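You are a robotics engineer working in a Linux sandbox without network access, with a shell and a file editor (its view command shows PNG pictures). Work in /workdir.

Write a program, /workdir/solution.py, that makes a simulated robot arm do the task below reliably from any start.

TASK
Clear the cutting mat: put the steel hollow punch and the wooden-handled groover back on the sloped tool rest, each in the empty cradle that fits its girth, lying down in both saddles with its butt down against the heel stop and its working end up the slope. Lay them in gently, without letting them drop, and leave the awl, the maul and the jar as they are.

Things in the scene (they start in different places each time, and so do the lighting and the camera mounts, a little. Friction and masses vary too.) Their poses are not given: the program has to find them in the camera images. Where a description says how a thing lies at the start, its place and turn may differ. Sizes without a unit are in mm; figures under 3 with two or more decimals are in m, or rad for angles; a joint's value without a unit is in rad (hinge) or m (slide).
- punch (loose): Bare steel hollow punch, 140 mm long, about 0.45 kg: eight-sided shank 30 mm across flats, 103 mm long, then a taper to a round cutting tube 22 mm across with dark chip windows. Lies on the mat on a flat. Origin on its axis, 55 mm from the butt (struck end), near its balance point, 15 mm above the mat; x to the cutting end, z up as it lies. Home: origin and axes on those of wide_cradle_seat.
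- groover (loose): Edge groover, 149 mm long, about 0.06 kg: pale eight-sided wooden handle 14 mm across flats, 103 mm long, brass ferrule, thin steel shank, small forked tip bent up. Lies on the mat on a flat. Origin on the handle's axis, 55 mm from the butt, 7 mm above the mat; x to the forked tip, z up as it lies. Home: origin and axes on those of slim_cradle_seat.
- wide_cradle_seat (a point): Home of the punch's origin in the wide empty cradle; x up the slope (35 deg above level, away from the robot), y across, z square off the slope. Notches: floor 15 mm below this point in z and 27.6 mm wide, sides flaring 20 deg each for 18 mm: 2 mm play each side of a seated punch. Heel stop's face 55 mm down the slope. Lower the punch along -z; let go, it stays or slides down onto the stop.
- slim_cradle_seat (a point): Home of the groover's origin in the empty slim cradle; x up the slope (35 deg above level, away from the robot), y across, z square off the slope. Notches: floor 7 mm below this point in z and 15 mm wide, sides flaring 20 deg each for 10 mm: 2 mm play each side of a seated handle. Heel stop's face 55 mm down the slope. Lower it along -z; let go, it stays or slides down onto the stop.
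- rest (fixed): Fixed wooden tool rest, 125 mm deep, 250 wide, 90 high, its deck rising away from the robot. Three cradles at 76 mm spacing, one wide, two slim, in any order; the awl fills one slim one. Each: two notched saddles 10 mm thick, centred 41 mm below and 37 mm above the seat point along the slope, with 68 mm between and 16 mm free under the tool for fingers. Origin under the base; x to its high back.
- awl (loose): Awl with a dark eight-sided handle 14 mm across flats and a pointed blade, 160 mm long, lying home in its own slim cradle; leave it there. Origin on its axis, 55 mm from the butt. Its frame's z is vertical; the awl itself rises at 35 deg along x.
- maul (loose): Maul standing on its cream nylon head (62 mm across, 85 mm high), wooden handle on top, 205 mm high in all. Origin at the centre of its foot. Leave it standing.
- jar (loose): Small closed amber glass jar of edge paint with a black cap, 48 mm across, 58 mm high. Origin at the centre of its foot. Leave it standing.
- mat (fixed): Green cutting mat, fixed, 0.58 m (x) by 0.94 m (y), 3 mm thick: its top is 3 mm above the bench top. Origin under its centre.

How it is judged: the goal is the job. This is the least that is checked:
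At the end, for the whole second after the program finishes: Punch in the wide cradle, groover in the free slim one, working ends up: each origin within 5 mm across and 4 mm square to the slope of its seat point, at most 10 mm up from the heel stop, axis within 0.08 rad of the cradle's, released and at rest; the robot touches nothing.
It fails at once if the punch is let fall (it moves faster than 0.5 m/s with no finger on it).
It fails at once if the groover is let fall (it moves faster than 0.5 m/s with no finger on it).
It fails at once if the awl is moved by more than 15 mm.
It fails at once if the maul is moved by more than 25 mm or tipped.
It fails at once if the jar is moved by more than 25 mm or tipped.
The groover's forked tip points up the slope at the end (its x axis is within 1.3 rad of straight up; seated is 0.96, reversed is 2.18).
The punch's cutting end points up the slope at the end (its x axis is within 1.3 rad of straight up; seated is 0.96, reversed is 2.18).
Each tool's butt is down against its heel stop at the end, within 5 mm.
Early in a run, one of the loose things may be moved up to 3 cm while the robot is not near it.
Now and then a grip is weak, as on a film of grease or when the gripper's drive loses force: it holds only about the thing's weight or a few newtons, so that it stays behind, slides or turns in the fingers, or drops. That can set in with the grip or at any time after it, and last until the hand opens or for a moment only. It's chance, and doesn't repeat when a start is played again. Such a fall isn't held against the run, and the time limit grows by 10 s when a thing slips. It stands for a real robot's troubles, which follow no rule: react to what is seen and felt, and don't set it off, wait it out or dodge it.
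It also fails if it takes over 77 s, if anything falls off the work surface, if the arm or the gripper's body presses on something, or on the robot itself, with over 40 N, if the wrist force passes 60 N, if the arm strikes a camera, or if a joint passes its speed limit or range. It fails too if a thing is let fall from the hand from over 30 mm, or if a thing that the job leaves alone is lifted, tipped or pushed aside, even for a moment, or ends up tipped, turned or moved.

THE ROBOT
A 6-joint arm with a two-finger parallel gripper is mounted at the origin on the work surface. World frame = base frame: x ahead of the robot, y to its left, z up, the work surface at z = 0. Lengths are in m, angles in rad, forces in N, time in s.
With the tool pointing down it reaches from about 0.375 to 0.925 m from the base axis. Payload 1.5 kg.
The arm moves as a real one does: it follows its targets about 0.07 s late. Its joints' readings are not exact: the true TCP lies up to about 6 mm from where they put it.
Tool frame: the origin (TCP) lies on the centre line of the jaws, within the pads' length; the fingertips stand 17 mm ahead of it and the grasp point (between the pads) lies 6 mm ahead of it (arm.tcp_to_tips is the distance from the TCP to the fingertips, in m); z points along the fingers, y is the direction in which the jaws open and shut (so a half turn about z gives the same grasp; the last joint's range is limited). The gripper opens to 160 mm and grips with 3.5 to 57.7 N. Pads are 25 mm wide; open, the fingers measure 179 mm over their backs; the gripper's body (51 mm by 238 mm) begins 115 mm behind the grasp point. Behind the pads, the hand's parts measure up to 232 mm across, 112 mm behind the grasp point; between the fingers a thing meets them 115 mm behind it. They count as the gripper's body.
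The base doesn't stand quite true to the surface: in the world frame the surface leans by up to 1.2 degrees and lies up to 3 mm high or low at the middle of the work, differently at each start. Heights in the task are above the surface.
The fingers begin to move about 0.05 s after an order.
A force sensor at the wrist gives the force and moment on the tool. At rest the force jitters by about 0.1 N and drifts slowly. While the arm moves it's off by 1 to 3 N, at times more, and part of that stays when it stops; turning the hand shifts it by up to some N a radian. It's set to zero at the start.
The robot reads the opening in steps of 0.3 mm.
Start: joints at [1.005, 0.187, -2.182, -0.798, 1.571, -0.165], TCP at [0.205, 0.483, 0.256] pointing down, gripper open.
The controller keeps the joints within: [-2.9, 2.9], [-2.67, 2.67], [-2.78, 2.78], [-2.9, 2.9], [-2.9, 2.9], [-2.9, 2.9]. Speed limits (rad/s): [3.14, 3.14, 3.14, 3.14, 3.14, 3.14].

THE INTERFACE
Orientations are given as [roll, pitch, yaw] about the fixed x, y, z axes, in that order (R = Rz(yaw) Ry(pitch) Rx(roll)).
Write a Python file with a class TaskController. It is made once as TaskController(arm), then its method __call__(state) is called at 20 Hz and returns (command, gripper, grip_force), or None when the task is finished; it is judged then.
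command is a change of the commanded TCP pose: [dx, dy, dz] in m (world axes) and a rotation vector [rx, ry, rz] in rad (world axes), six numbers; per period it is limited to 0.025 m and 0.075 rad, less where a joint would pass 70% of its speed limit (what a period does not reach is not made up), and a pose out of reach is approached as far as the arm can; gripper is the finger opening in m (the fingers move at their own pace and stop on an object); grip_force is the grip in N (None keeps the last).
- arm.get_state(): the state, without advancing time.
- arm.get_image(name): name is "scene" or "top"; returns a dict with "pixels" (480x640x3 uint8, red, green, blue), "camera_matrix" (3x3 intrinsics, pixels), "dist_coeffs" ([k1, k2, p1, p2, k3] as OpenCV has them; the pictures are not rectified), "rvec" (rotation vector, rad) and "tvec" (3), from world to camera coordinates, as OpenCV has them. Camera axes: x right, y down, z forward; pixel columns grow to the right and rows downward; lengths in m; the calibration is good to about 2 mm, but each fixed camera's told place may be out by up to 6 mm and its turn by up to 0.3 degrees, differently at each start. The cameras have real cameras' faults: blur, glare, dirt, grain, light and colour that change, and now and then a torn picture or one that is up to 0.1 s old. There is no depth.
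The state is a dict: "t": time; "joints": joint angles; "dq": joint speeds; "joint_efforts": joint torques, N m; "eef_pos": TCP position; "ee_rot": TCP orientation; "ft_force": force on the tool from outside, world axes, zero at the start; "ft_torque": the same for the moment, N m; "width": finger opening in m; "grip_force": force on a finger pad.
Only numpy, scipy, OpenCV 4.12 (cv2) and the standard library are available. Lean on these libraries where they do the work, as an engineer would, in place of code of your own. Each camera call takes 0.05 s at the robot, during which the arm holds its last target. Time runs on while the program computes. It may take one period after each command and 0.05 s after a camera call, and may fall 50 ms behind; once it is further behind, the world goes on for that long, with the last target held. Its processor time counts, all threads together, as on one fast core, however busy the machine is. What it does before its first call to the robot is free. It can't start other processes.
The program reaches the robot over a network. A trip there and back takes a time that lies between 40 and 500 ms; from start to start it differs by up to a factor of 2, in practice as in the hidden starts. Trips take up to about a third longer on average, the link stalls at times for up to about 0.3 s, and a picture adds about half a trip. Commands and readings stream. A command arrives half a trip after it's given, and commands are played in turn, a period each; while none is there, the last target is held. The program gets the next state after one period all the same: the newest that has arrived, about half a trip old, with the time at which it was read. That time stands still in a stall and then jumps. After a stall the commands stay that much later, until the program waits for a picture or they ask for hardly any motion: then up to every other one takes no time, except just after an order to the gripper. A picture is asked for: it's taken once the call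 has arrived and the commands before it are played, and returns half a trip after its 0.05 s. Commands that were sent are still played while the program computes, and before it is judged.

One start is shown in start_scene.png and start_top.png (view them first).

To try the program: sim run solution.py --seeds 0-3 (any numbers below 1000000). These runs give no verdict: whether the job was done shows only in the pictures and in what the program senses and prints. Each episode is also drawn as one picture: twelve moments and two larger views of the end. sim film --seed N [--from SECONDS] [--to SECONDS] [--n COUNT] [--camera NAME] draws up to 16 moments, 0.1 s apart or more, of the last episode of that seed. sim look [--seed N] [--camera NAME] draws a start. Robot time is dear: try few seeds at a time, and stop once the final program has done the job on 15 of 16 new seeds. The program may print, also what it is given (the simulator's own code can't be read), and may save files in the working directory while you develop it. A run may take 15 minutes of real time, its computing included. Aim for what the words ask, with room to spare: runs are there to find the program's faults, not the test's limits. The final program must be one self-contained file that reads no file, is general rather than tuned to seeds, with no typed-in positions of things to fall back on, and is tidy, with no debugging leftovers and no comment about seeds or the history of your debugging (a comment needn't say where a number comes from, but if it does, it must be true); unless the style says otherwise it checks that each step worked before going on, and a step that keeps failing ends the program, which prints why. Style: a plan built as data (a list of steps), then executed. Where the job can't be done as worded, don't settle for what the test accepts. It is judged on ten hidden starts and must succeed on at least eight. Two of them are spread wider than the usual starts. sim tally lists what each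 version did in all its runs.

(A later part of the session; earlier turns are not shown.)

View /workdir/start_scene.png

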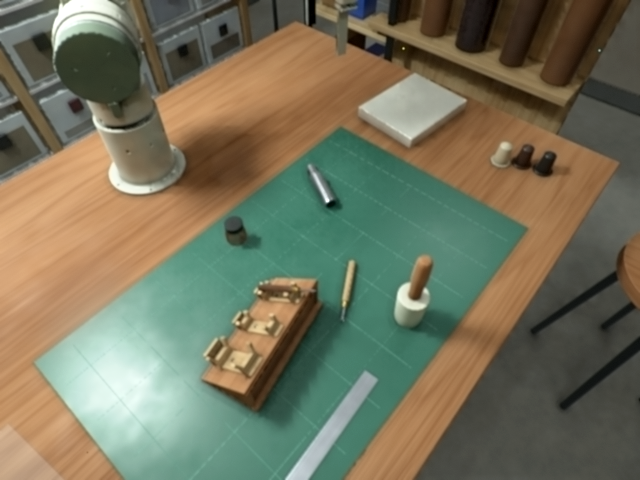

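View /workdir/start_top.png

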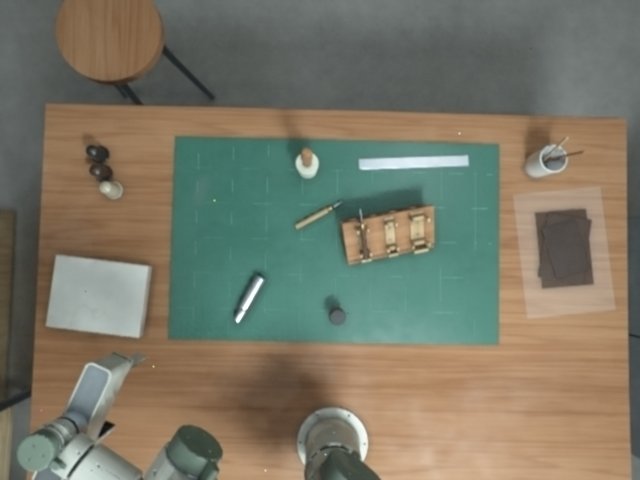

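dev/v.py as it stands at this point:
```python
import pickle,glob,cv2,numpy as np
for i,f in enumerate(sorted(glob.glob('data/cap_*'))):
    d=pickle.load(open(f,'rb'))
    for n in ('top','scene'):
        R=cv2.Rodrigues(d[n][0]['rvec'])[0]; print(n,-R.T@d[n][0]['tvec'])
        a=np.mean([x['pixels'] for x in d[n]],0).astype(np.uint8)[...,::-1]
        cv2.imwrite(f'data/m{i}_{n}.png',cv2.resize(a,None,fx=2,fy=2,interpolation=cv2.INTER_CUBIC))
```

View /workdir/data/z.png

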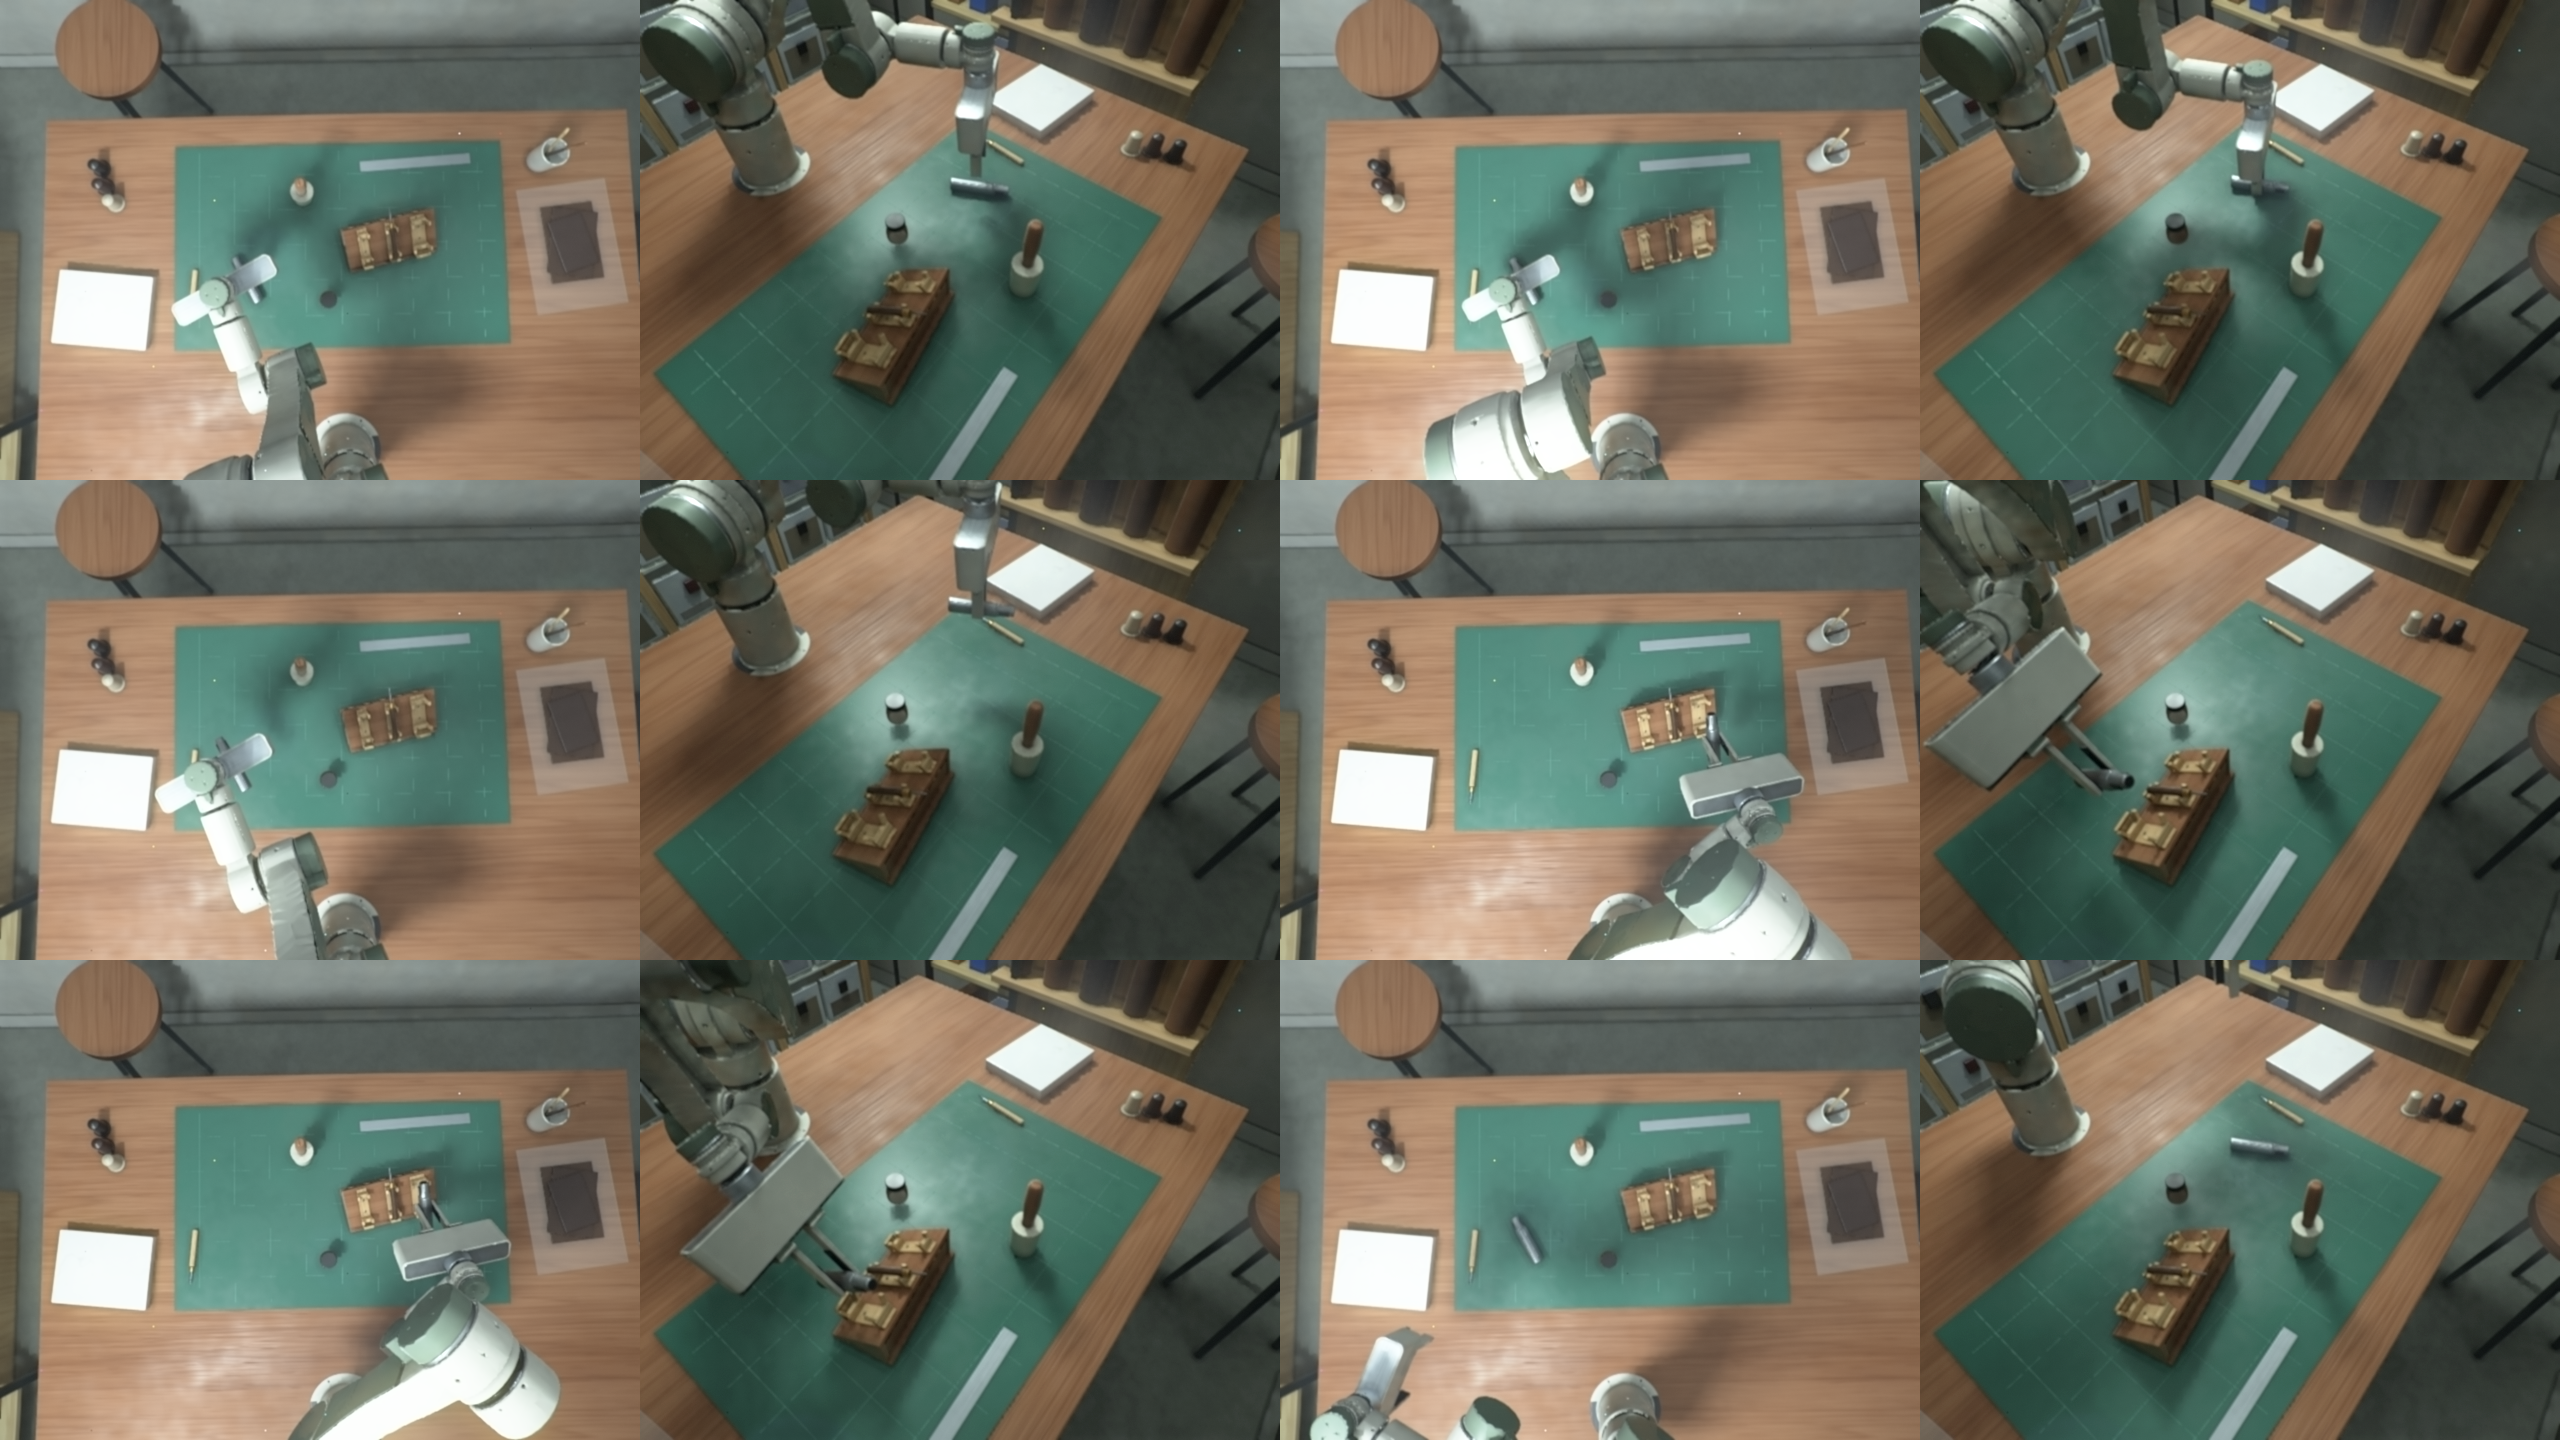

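```bash
cd /workdir; cat > dev/kin.py <<'E'
import pickle,numpy as np,cv2
from scipy.spatial.transform import Rotation as Ro
from scipy.optimize import least_squares
np.set_printoptions(precision=4,suppress=True,linewidth=200)
log,im=pickle.load(open('data/explore.pkl','rb'))
Q=np.array([l['joints'] for l in log]);P=np.array([l['eef_pos'] for l in log]);R=Ro.from_euler('xyz',[l['ee_rot'] for l in log])
for k in im: print(k,im[k]['st']['joints'],im[k]['st']['eef_pos'])
print(Q.min(0),Q.max(0))
ro=lambda a,v:Ro.from_euler(a,v)
import itertools
for s in itertools.product([1,-1],repeat=2):
    a=Q[:,1]-Q[:,2]+Q[:,3]-np.pi/2
    M=ro('z',Q[:,0])*ro('y',s[0]*a)*ro('x',s[1]*(Q[:,4]-np.pi/2)+np.pi)*ro('z',Q[:,5])
    e=(M.inv()*R).magnitude();print(s,e.max())
    if e.max()<.02:
        F=[ro('z',Q[:,0]),ro('z',Q[:,0])*ro('y',s[0]*Q[:,1]),ro('z',Q[:,0])*ro('y',s[0]*(Q[:,1]-Q[:,2])),ro('z',Q[:,0])*ro('y',s[0]*a),M]
        cols=[(0,0),(0,1),(0,2),(1,0),(1,2),(2,0),(2,2),(3,0),(3,2),(4,0),(4,1),(4,2)]
        A=np.stack([F[i].as_matrix()[:,:,j].ravel() for i,j in cols],1)
        x=np.linalg.lstsq(A,P.ravel(),rcond=None)[0];print(dict(zip(cols,x.round(4))),np.abs(A@x-P.ravel()).max())
print([(round(l['t'],1),((Ro.from_matrix(l['R']).inv()*Ro.from_euler('xyz',l['ee_rot'])).as_rotvec())) for l in log if l['tag'] in('probe',)][-1])
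def crop(k,n,c,h=60): 
    a=im[k][n]['pixels'][c[1]-h:c[1]+h,c[0]-h:c[0]+h,::-1];return cv2.resize(a,(600,600),interpolation=cv2.INTER_CUBIC)
cv2.imwrite('data/z.png',np.vstack([np.hstack([crop('h110','top',(440,270)),crop('h110','scene',(170,280)),crop('lift','scene',(340,100))]),np.hstack([crop('h55','top',(435,250)),crop('h55','scene',(195,310)),crop('over','scene',(340,170))])]))
E
python3 dev/kin.py
```

View /workdir/data/z.png

```text
start [ 1.0049  0.1869 -2.1898 -0.7919  1.571  -0.1652] [0.2017 0.4787 0.2507]
over [ 0.3631  0.6377 -2.3017 -1.3832  1.5702 -0.1272] [0.4626 0.2679 0.0952]
touch [ 0.3628  0.8817 -2.2833 -1.6124  1.5703 -0.1315] [0.4629 0.2679 0.0187]
grip [ 0.3625  0.8659 -2.2841 -1.5936  1.5708 -0.127 ] [0.4627 0.2678 0.0229]
lift [ 0.3625  0.3531 -2.2472 -1.0428  1.5702 -0.1271] [0.4625 0.2676 0.1925]
h110 [-0.787   0.7685 -2.5417 -2.1199  2.0791 -0.8863] [ 0.5113 -0.2127  0.1799]
h55 [-0.728   0.9423 -2.4359 -2.2184  2.0566 -0.8246] [ 0.5425 -0.2064  0.1353]
[-0.7878  0.1869 -2.7224 -2.231   1.1522 -1.0844] [ 1.005   0.9447 -1.7434 -0.7918  2.0791  0.4846]
(1, 1) 9.266029152460654e-16
{(0, 0): np.float64(0.0), (0, 1): np.float64(0.0863), (0, 2): np.float64(0.3396), (1, 0): np.float64(0.0), (1, 2): np.float64(0.4205), (2, 0): np.float64(0.0), (2, 2): np.float64(0.3339), (3, 0): np.float64(0.2065), (3, 2): np.float64(0.0), (4, 0): np.float64(-0.0), (4, 1): np.float64(0.0), (4, 2): np.float64(0.2582)} 9.992007221626409e-16
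(1, -1) 1.0166431060989445
(-1, 1) 1.0129332993860023
(-1, -1) 1.2541891612907863
(6.6, array([-0.0025,  0.014 ,  0.0002]))
```

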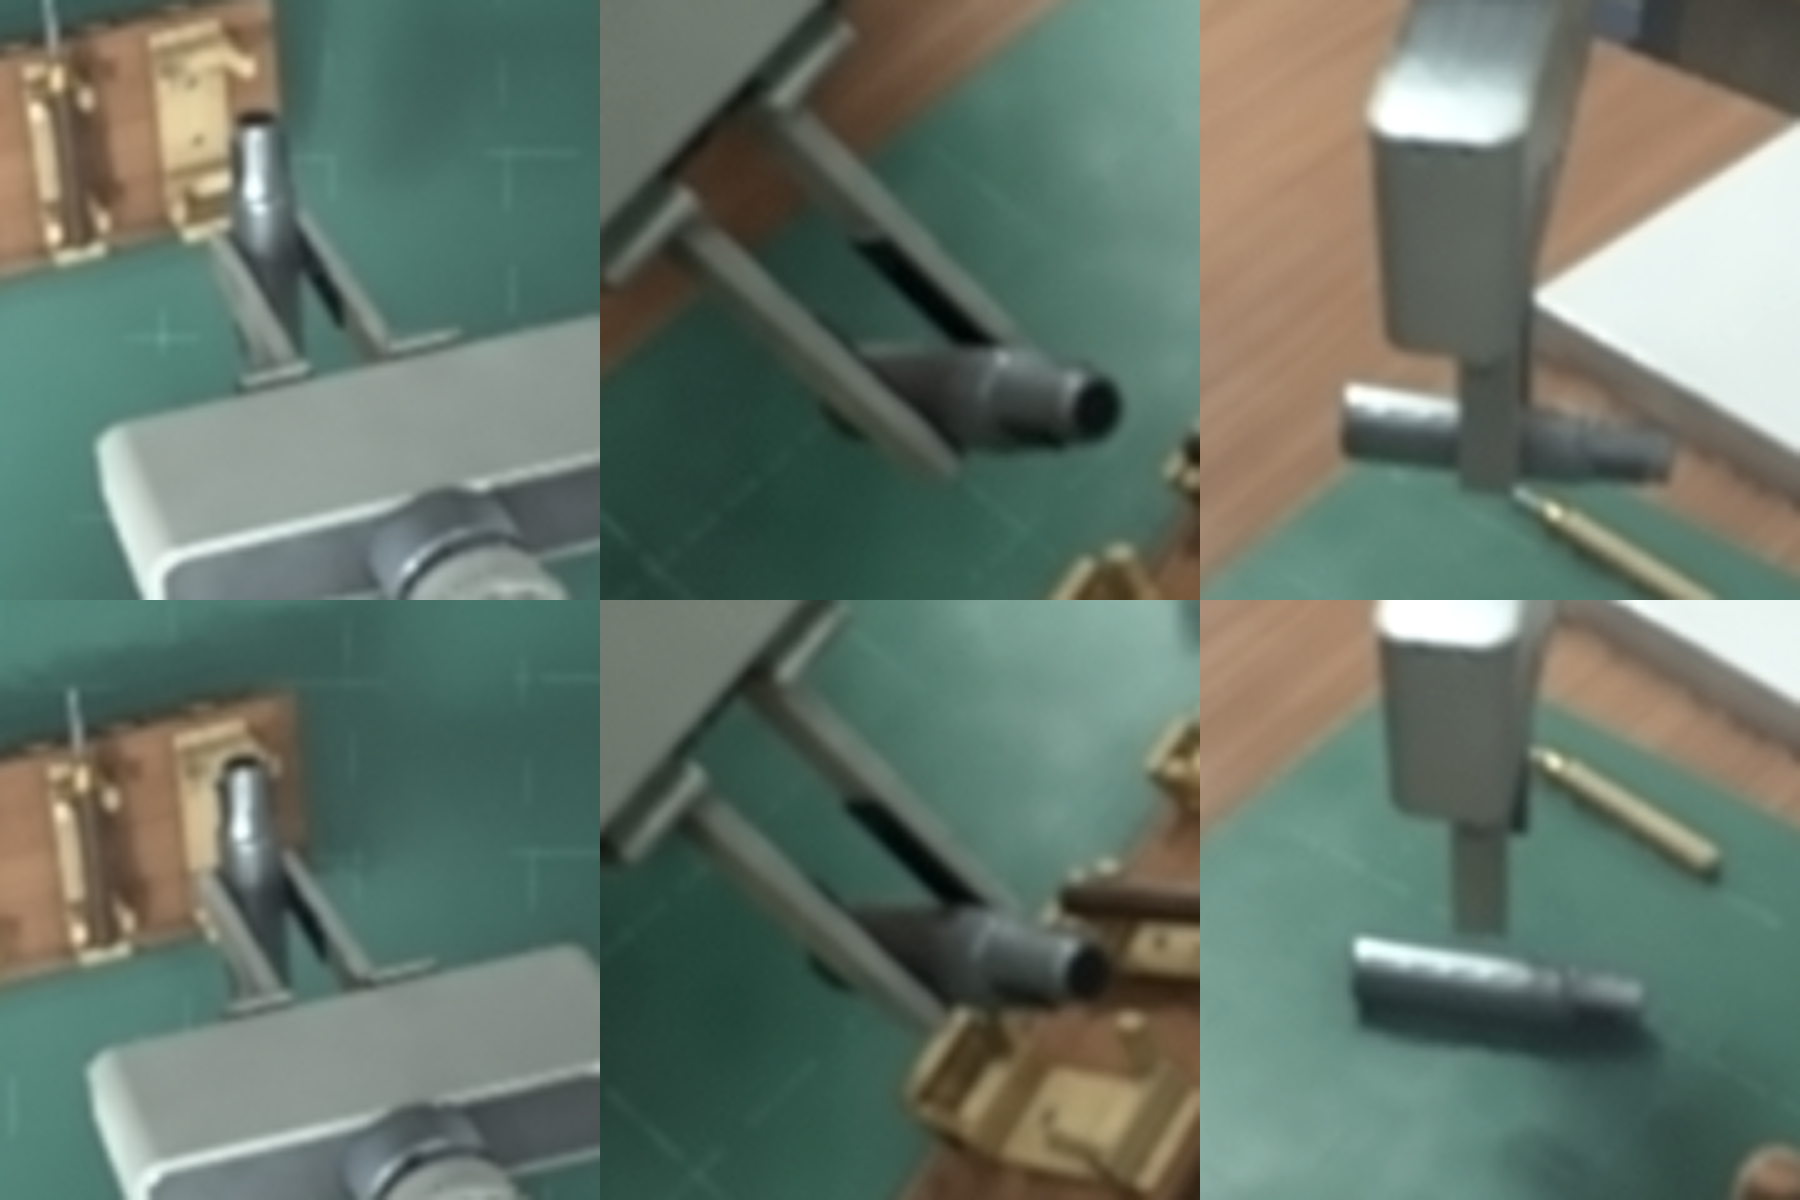

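```bash
cd /workdir; mkdir -p src; cat > src/a_geom.py <<'E'
"""Lays the hollow punch and the groover back in their cradles on the tool rest.

The two cameras are aligned on the mat's edges, and things are located by fitting
rendered models to both pictures.  A tool is gripped after the fingertips have felt
the mat, is lined up with its cradle by sight, and is then felt down into the saddles
and against the heel stop.  `build_plan` lists the steps; `TaskController` runs them.
"""
import itertools
from collections import deque
from dataclasses import dataclass

import cv2
import numpy as np
from scipy.optimize import least_squares
from scipy.spatial import ConvexHull
from scipy.spatial.transform import Rotation

cv2.setNumThreads(1)

MM = 1e-3
PERIOD = 0.05


class StepFailed(Exception):
    """A step's check did not pass; the message says why."""


# ---------------------------------------------------------------- poses (4x4 matrices)

def shift(x=0.0, y=0.0, z=0.0):
    pose = np.eye(4)
    pose[:3, 3] = x, y, z
    return pose


def turn(x=0.0, y=0.0, z=0.0):
    """The pose that turns by the rotation vector (x, y, z)."""
    pose = np.eye(4)
    pose[:3, :3] = cv2.Rodrigues(np.array([x, y, z], float))[0]
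    return pose


def nudge(v):
    """The pose for six numbers: a shift, then a rotation vector."""
    return shift(*v[:3]) @ turn(*v[3:])


def planar(x, y, yaw, z=0.0):
    return shift(x, y, z) @ turn(z=yaw)


def apply(pose, points):
    return points @ pose[:3, :3].T + pose[:3, 3]


def rotvec(pose):
    return Rotation.from_matrix(pose[:3, :3]).as_rotvec()


def heading(pose):
    return np.arctan2(pose[1, 0], pose[0, 0])


def wrap(angle):
    return (angle + np.pi) % (2 * np.pi) - np.pi


inv = np.linalg.inv


E
cat > src/c_vision.py <<'E'
# ---------------------------------------------------------------- cameras

class View:
    """One picture with its camera; `pose` takes world points to camera coordinates."""

    def __init__(self, shot, pose=None):
        self.pixels = shot["pixels"].astype(np.float32)
        self.matrix = np.asarray(shot["camera_matrix"], float)
        self.distortion = np.asarray(shot["dist_coeffs"], float)
        self.pose = nudge(np.r_[shot["tvec"], shot["rvec"]]) if pose is None else pose

    @property
    def eye(self):
        return inv(self.pose)[:3, 3]

    def project(self, points):
        local = apply(self.pose, points.reshape(-1, 3))
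        local[:, 2] = np.maximum(local[:, 2], 0.05)
        uv = cv2.projectPoints(local, np.zeros(3), np.zeros(3), self.matrix, self.distortion)[0]
        return uv.reshape(points.shape[:-1] + (2,))

    def rays(self, uv):
        xy = cv2.undistortPoints(uv.reshape(-1, 1, 2), self.matrix, self.distortion)[:, 0]
        return np.c_[xy, np.ones(len(xy))]

    def plan_view(self, image, frame, cell, shape):
        """Resamples `image` on the x-y plane of `frame`: columns along x, rows along y."""
        to_camera = (self.pose @ frame)[:3, [0, 1, 3]] * [cell, cell, 1]
        maps = cv2.initUndistortRectifyMap(self.matrix, self.distortion, inv(to_camera),
                                           np.eye(3), shape[::-1], cv2.CV_32FC1)
        return cv2.remap(image, *maps, cv2.INTER_LINEAR, borderMode=cv2.BORDER_REPLICATE)

    def green(self):
        """Green less red: positive on the mat, negative on wood, little changed by glare."""
        return cv2.GaussianBlur(self.pixels[..., 1] - self.pixels[..., 0], (0, 0), 0.7)


def sample(image, uv):
    uv = uv.astype(np.float32)
    return cv2.remap(image, uv[..., 0], uv[..., 1], cv2.INTER_LINEAR,
                     borderMode=cv2.BORDER_CONSTANT, borderValue=np.nan)


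def rough_mat(top):
    """The mat's pose from the green patch of its size within the arm's reach."""
    cell, corner = 4 * MM, np.array([0.0, -0.9])
    green = top.plan_view(top.green(), shift(*corner), cell, (450, 300))
    mask = cv2.morphologyEx(np.uint8(green > 2), cv2.MORPH_OPEN, np.ones((5, 5)))
    contours = cv2.findContours(mask, cv2.RETR_EXTERNAL, cv2.CHAIN_APPROX_SIMPLE)[0]
    for centre, size, angle in map(cv2.minAreaRect, contours):
        if np.abs(np.sort(size) * cell - MAT_SIZE).max() < 0.06:
            return planar(*(corner + np.array(centre) * cell),
                          np.radians((angle + 45) % 90 - 45), MAT_THICKNESS)
    raise StepFailed("the mat is not in view")


def mat_edge_points(view, mat, reach):
    """Rays to the mat's outline, each with its side's outward normal and its height."""
    green, steps = view.green(), np.linspace(-reach, reach, 61)
    eye, found = apply(inv(mat), view.eye), []
    for axis, sign in itertools.product((0, 1), (-1, 1)):
        normal = sign * np.eye(3)[axis]
        along = np.linspace(-0.47, 0.47, 40)[:, None] * MAT_SIZE[1 - axis] * np.eye(3)[1 - axis]
        height = -MAT_THICKNESS if eye @ normal > MAT_SIZE[axis] / 2 else 0.0
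        edge = along + normal * MAT_SIZE[axis] / 2 + [0, 0, height]
        uv = view.project(apply(mat, edge[:, None] + steps[:, None] * normal))
        for line, profile in zip(uv, sample(green, uv)):
            if np.isfinite(profile).all() and profile[:5].min() > 0 > profile[-5:].max():
                fall = -np.diff(profile)
                weight = np.maximum(fall - 0.4 * fall.max(), 0)
                point = weight @ (line[1:] + line[:-1]) / (2 * weight.sum())
                found.append(np.r_[point, normal[:2], MAT_SIZE[axis] / 2, height])
    if len(found) < 40:
        raise StepFailed("too little of the mat's edge is in view")
    found = np.array(found)
    return view.rays(found[:, :2].copy()), found[:, 2:4], found[:, 4], found[:, 5]


def align_cameras(views, mat, reaches=(0.03, 0.012), camera_spread=(3 * MM, 0.0025)):
    """Corrects the views' poses so that both see the same mat; returns its top's pose."""
    told, first = [view.pose for view in views], mat
    spread = np.r_[0.03, 0.03, 0.003, 0.012, 0.012, 0.05, np.tile(np.repeat(camera_spread, 3), 2)]

    def unpack(x):
        v = (x * spread).reshape(3, 6)
        return first @ nudge(v[0]), [nudge(d) @ pose for d, pose in zip(v[1:], told)]

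    def residuals(x, edges):
        surface, poses = unpack(x)
        out = [x]
        for pose, (rays, normals, offsets, heights) in zip(poses, edges):
            camera = inv(pose @ surface)
            rays = rays @ camera[:3, :3].T
            hits = camera[:3, 3] + rays * ((heights - camera[2, 3]) / rays[:, 2])[:, None]
            miss = (np.sum(hits[:, :2] * normals, 1) - offsets) / (1.5 * MM)
            out.append(miss / (1 + miss ** 2) ** 0.25)
        return np.concatenate(out)

    x = np.zeros(18)
    for reach in reaches:
        edges = [mat_edge_points(view, mat, reach) for view in views]
        x = least_squares(residuals, x, args=(edges,), method="lm", ftol=1e-3).x
        mat, poses = unpack(x)
        for view, pose in zip(views, poses):
            view.pose = pose
    return mat


E
cat > dev/mkcal.py <<'E'
import pickle,glob,cv2,numpy as np,time
exec(open('src/a_geom.py').read());MAT_SIZE=np.array([.58,.94]);MAT_THICKNESS=.003
exec(open('src/c_vision.py').read())
np.set_printoptions(precision=4,suppress=True,linewidth=200)
for f in sorted(glob.glob('data/cap_*')):
    d=pickle.load(open(f,'rb'))
    vs=[View(d[n][0]) for n in('top','scene')];e0=[v.eye for v in vs];t=time.process_time()
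    m=align_cameras(vs,rough_mat(vs[0]));print(m[:3,3],rotvec(m),[(v.eye-e)*1e3 for v,e in zip(vs,e0)],time.process_time()-t)
    for v in vs:
        rays,n,o,h=mat_edge_points(v,m,.012);c=inv(v.pose@m);r=rays@c[:3,:3].T;hit=c[:3,3]+r*((h-c[2,3])/r[:,2])[:,None];e=(np.sum(hit[:,:2]*n,1)-o)*1e3
        print([(tuple(k),round(e[(n==k).all(1)].mean(),2),round(e[(n==k).all(1)].std(),2)) for k in np.unique(n,axis=0).astype(int).tolist()])
out={}
for s in range(48):
    sh=[dict(d[n][0],pixels=cv2.imread(f'data/look/{s}_{n}.png')[...,::-1].copy()) for n in('top','scene')]
    vs=[View(x) for x in sh]
    try:
        M=planar(.565,0,0,.003)
        for r in (.12,.06,.03,.012):
            m=align_cameras(vs,M,(r,),(.02,.02))
            for v in vs: v.pose=v.pose@m@inv(M)
    except StepFailed as e: print(s,e);continue
    for x,v in zip(sh,vs): x['rvec']=rotvec(v.pose);x['tvec']=v.pose[:3,3]
    out[s]=sh
    if s<2: print(s,[v.eye for v in vs])
pickle.dump(out,open('data/set.pkl','wb'));print(len(out))
E
python3 dev/mkcal.py
```

```text
[0.5689 0.0045 0.0005] [0.0033 0.018  0.0005] [array([ 1.1338, -2.8693,  1.569 ]), array([-1.1829,  2.9242,  0.9326])] 0.06327949599999982
[((-1, 0), np.float64(-0.22), np.float64(0.17)), ((0, -1), np.float64(0.12), np.float64(0.16)), ((0, 1), np.float64(0.13), np.float64(0.09)), ((1, 0), np.float64(-0.22), np.float64(0.16))]
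[((-1, 0), np.float64(-0.11), np.float64(0.26)), ((0, -1), np.float64(0.17), np.float64(0.09)), ((0, 1), np.float64(0.06), np.float64(0.25)), ((1, 0), np.float64(-0.13), np.float64(0.18))]
[0.5707 0.0001 0.0058] [ 0.0132  0.0045 -0.0031] [array([-2.3752, -1.2774,  0.809 ]), array([ 2.4286,  1.3165, -3.6296])] 0.05901574700000012
[((-1, 0), np.float64(-0.1), np.float64(0.29)), ((0, -1), np.float64(0.05), np.float64(0.14)), ((0, 1), np.float64(0.07), np.float64(0.29)), ((1, 0), np.float64(-0.1), np.float64(0.25))]
[((-1, 0), np.float64(-0.03), np.float64(0.67)), ((0, -1), np.float64(0.09), np.float64(0.19)), ((0, 1), np.float64(0.03), np.float64(0.33)), ((1, 0), np.float64(-0.07), np.float64(0.21))]
0 [array([0.4896, 0.0554, 1.2188]), array([ 0.8889, -0.3237,  0.8195])]
1 [array([0.481 , 0.0636, 1.2439]), array([ 0.8911, -0.3484,  0.7881])]
48
```

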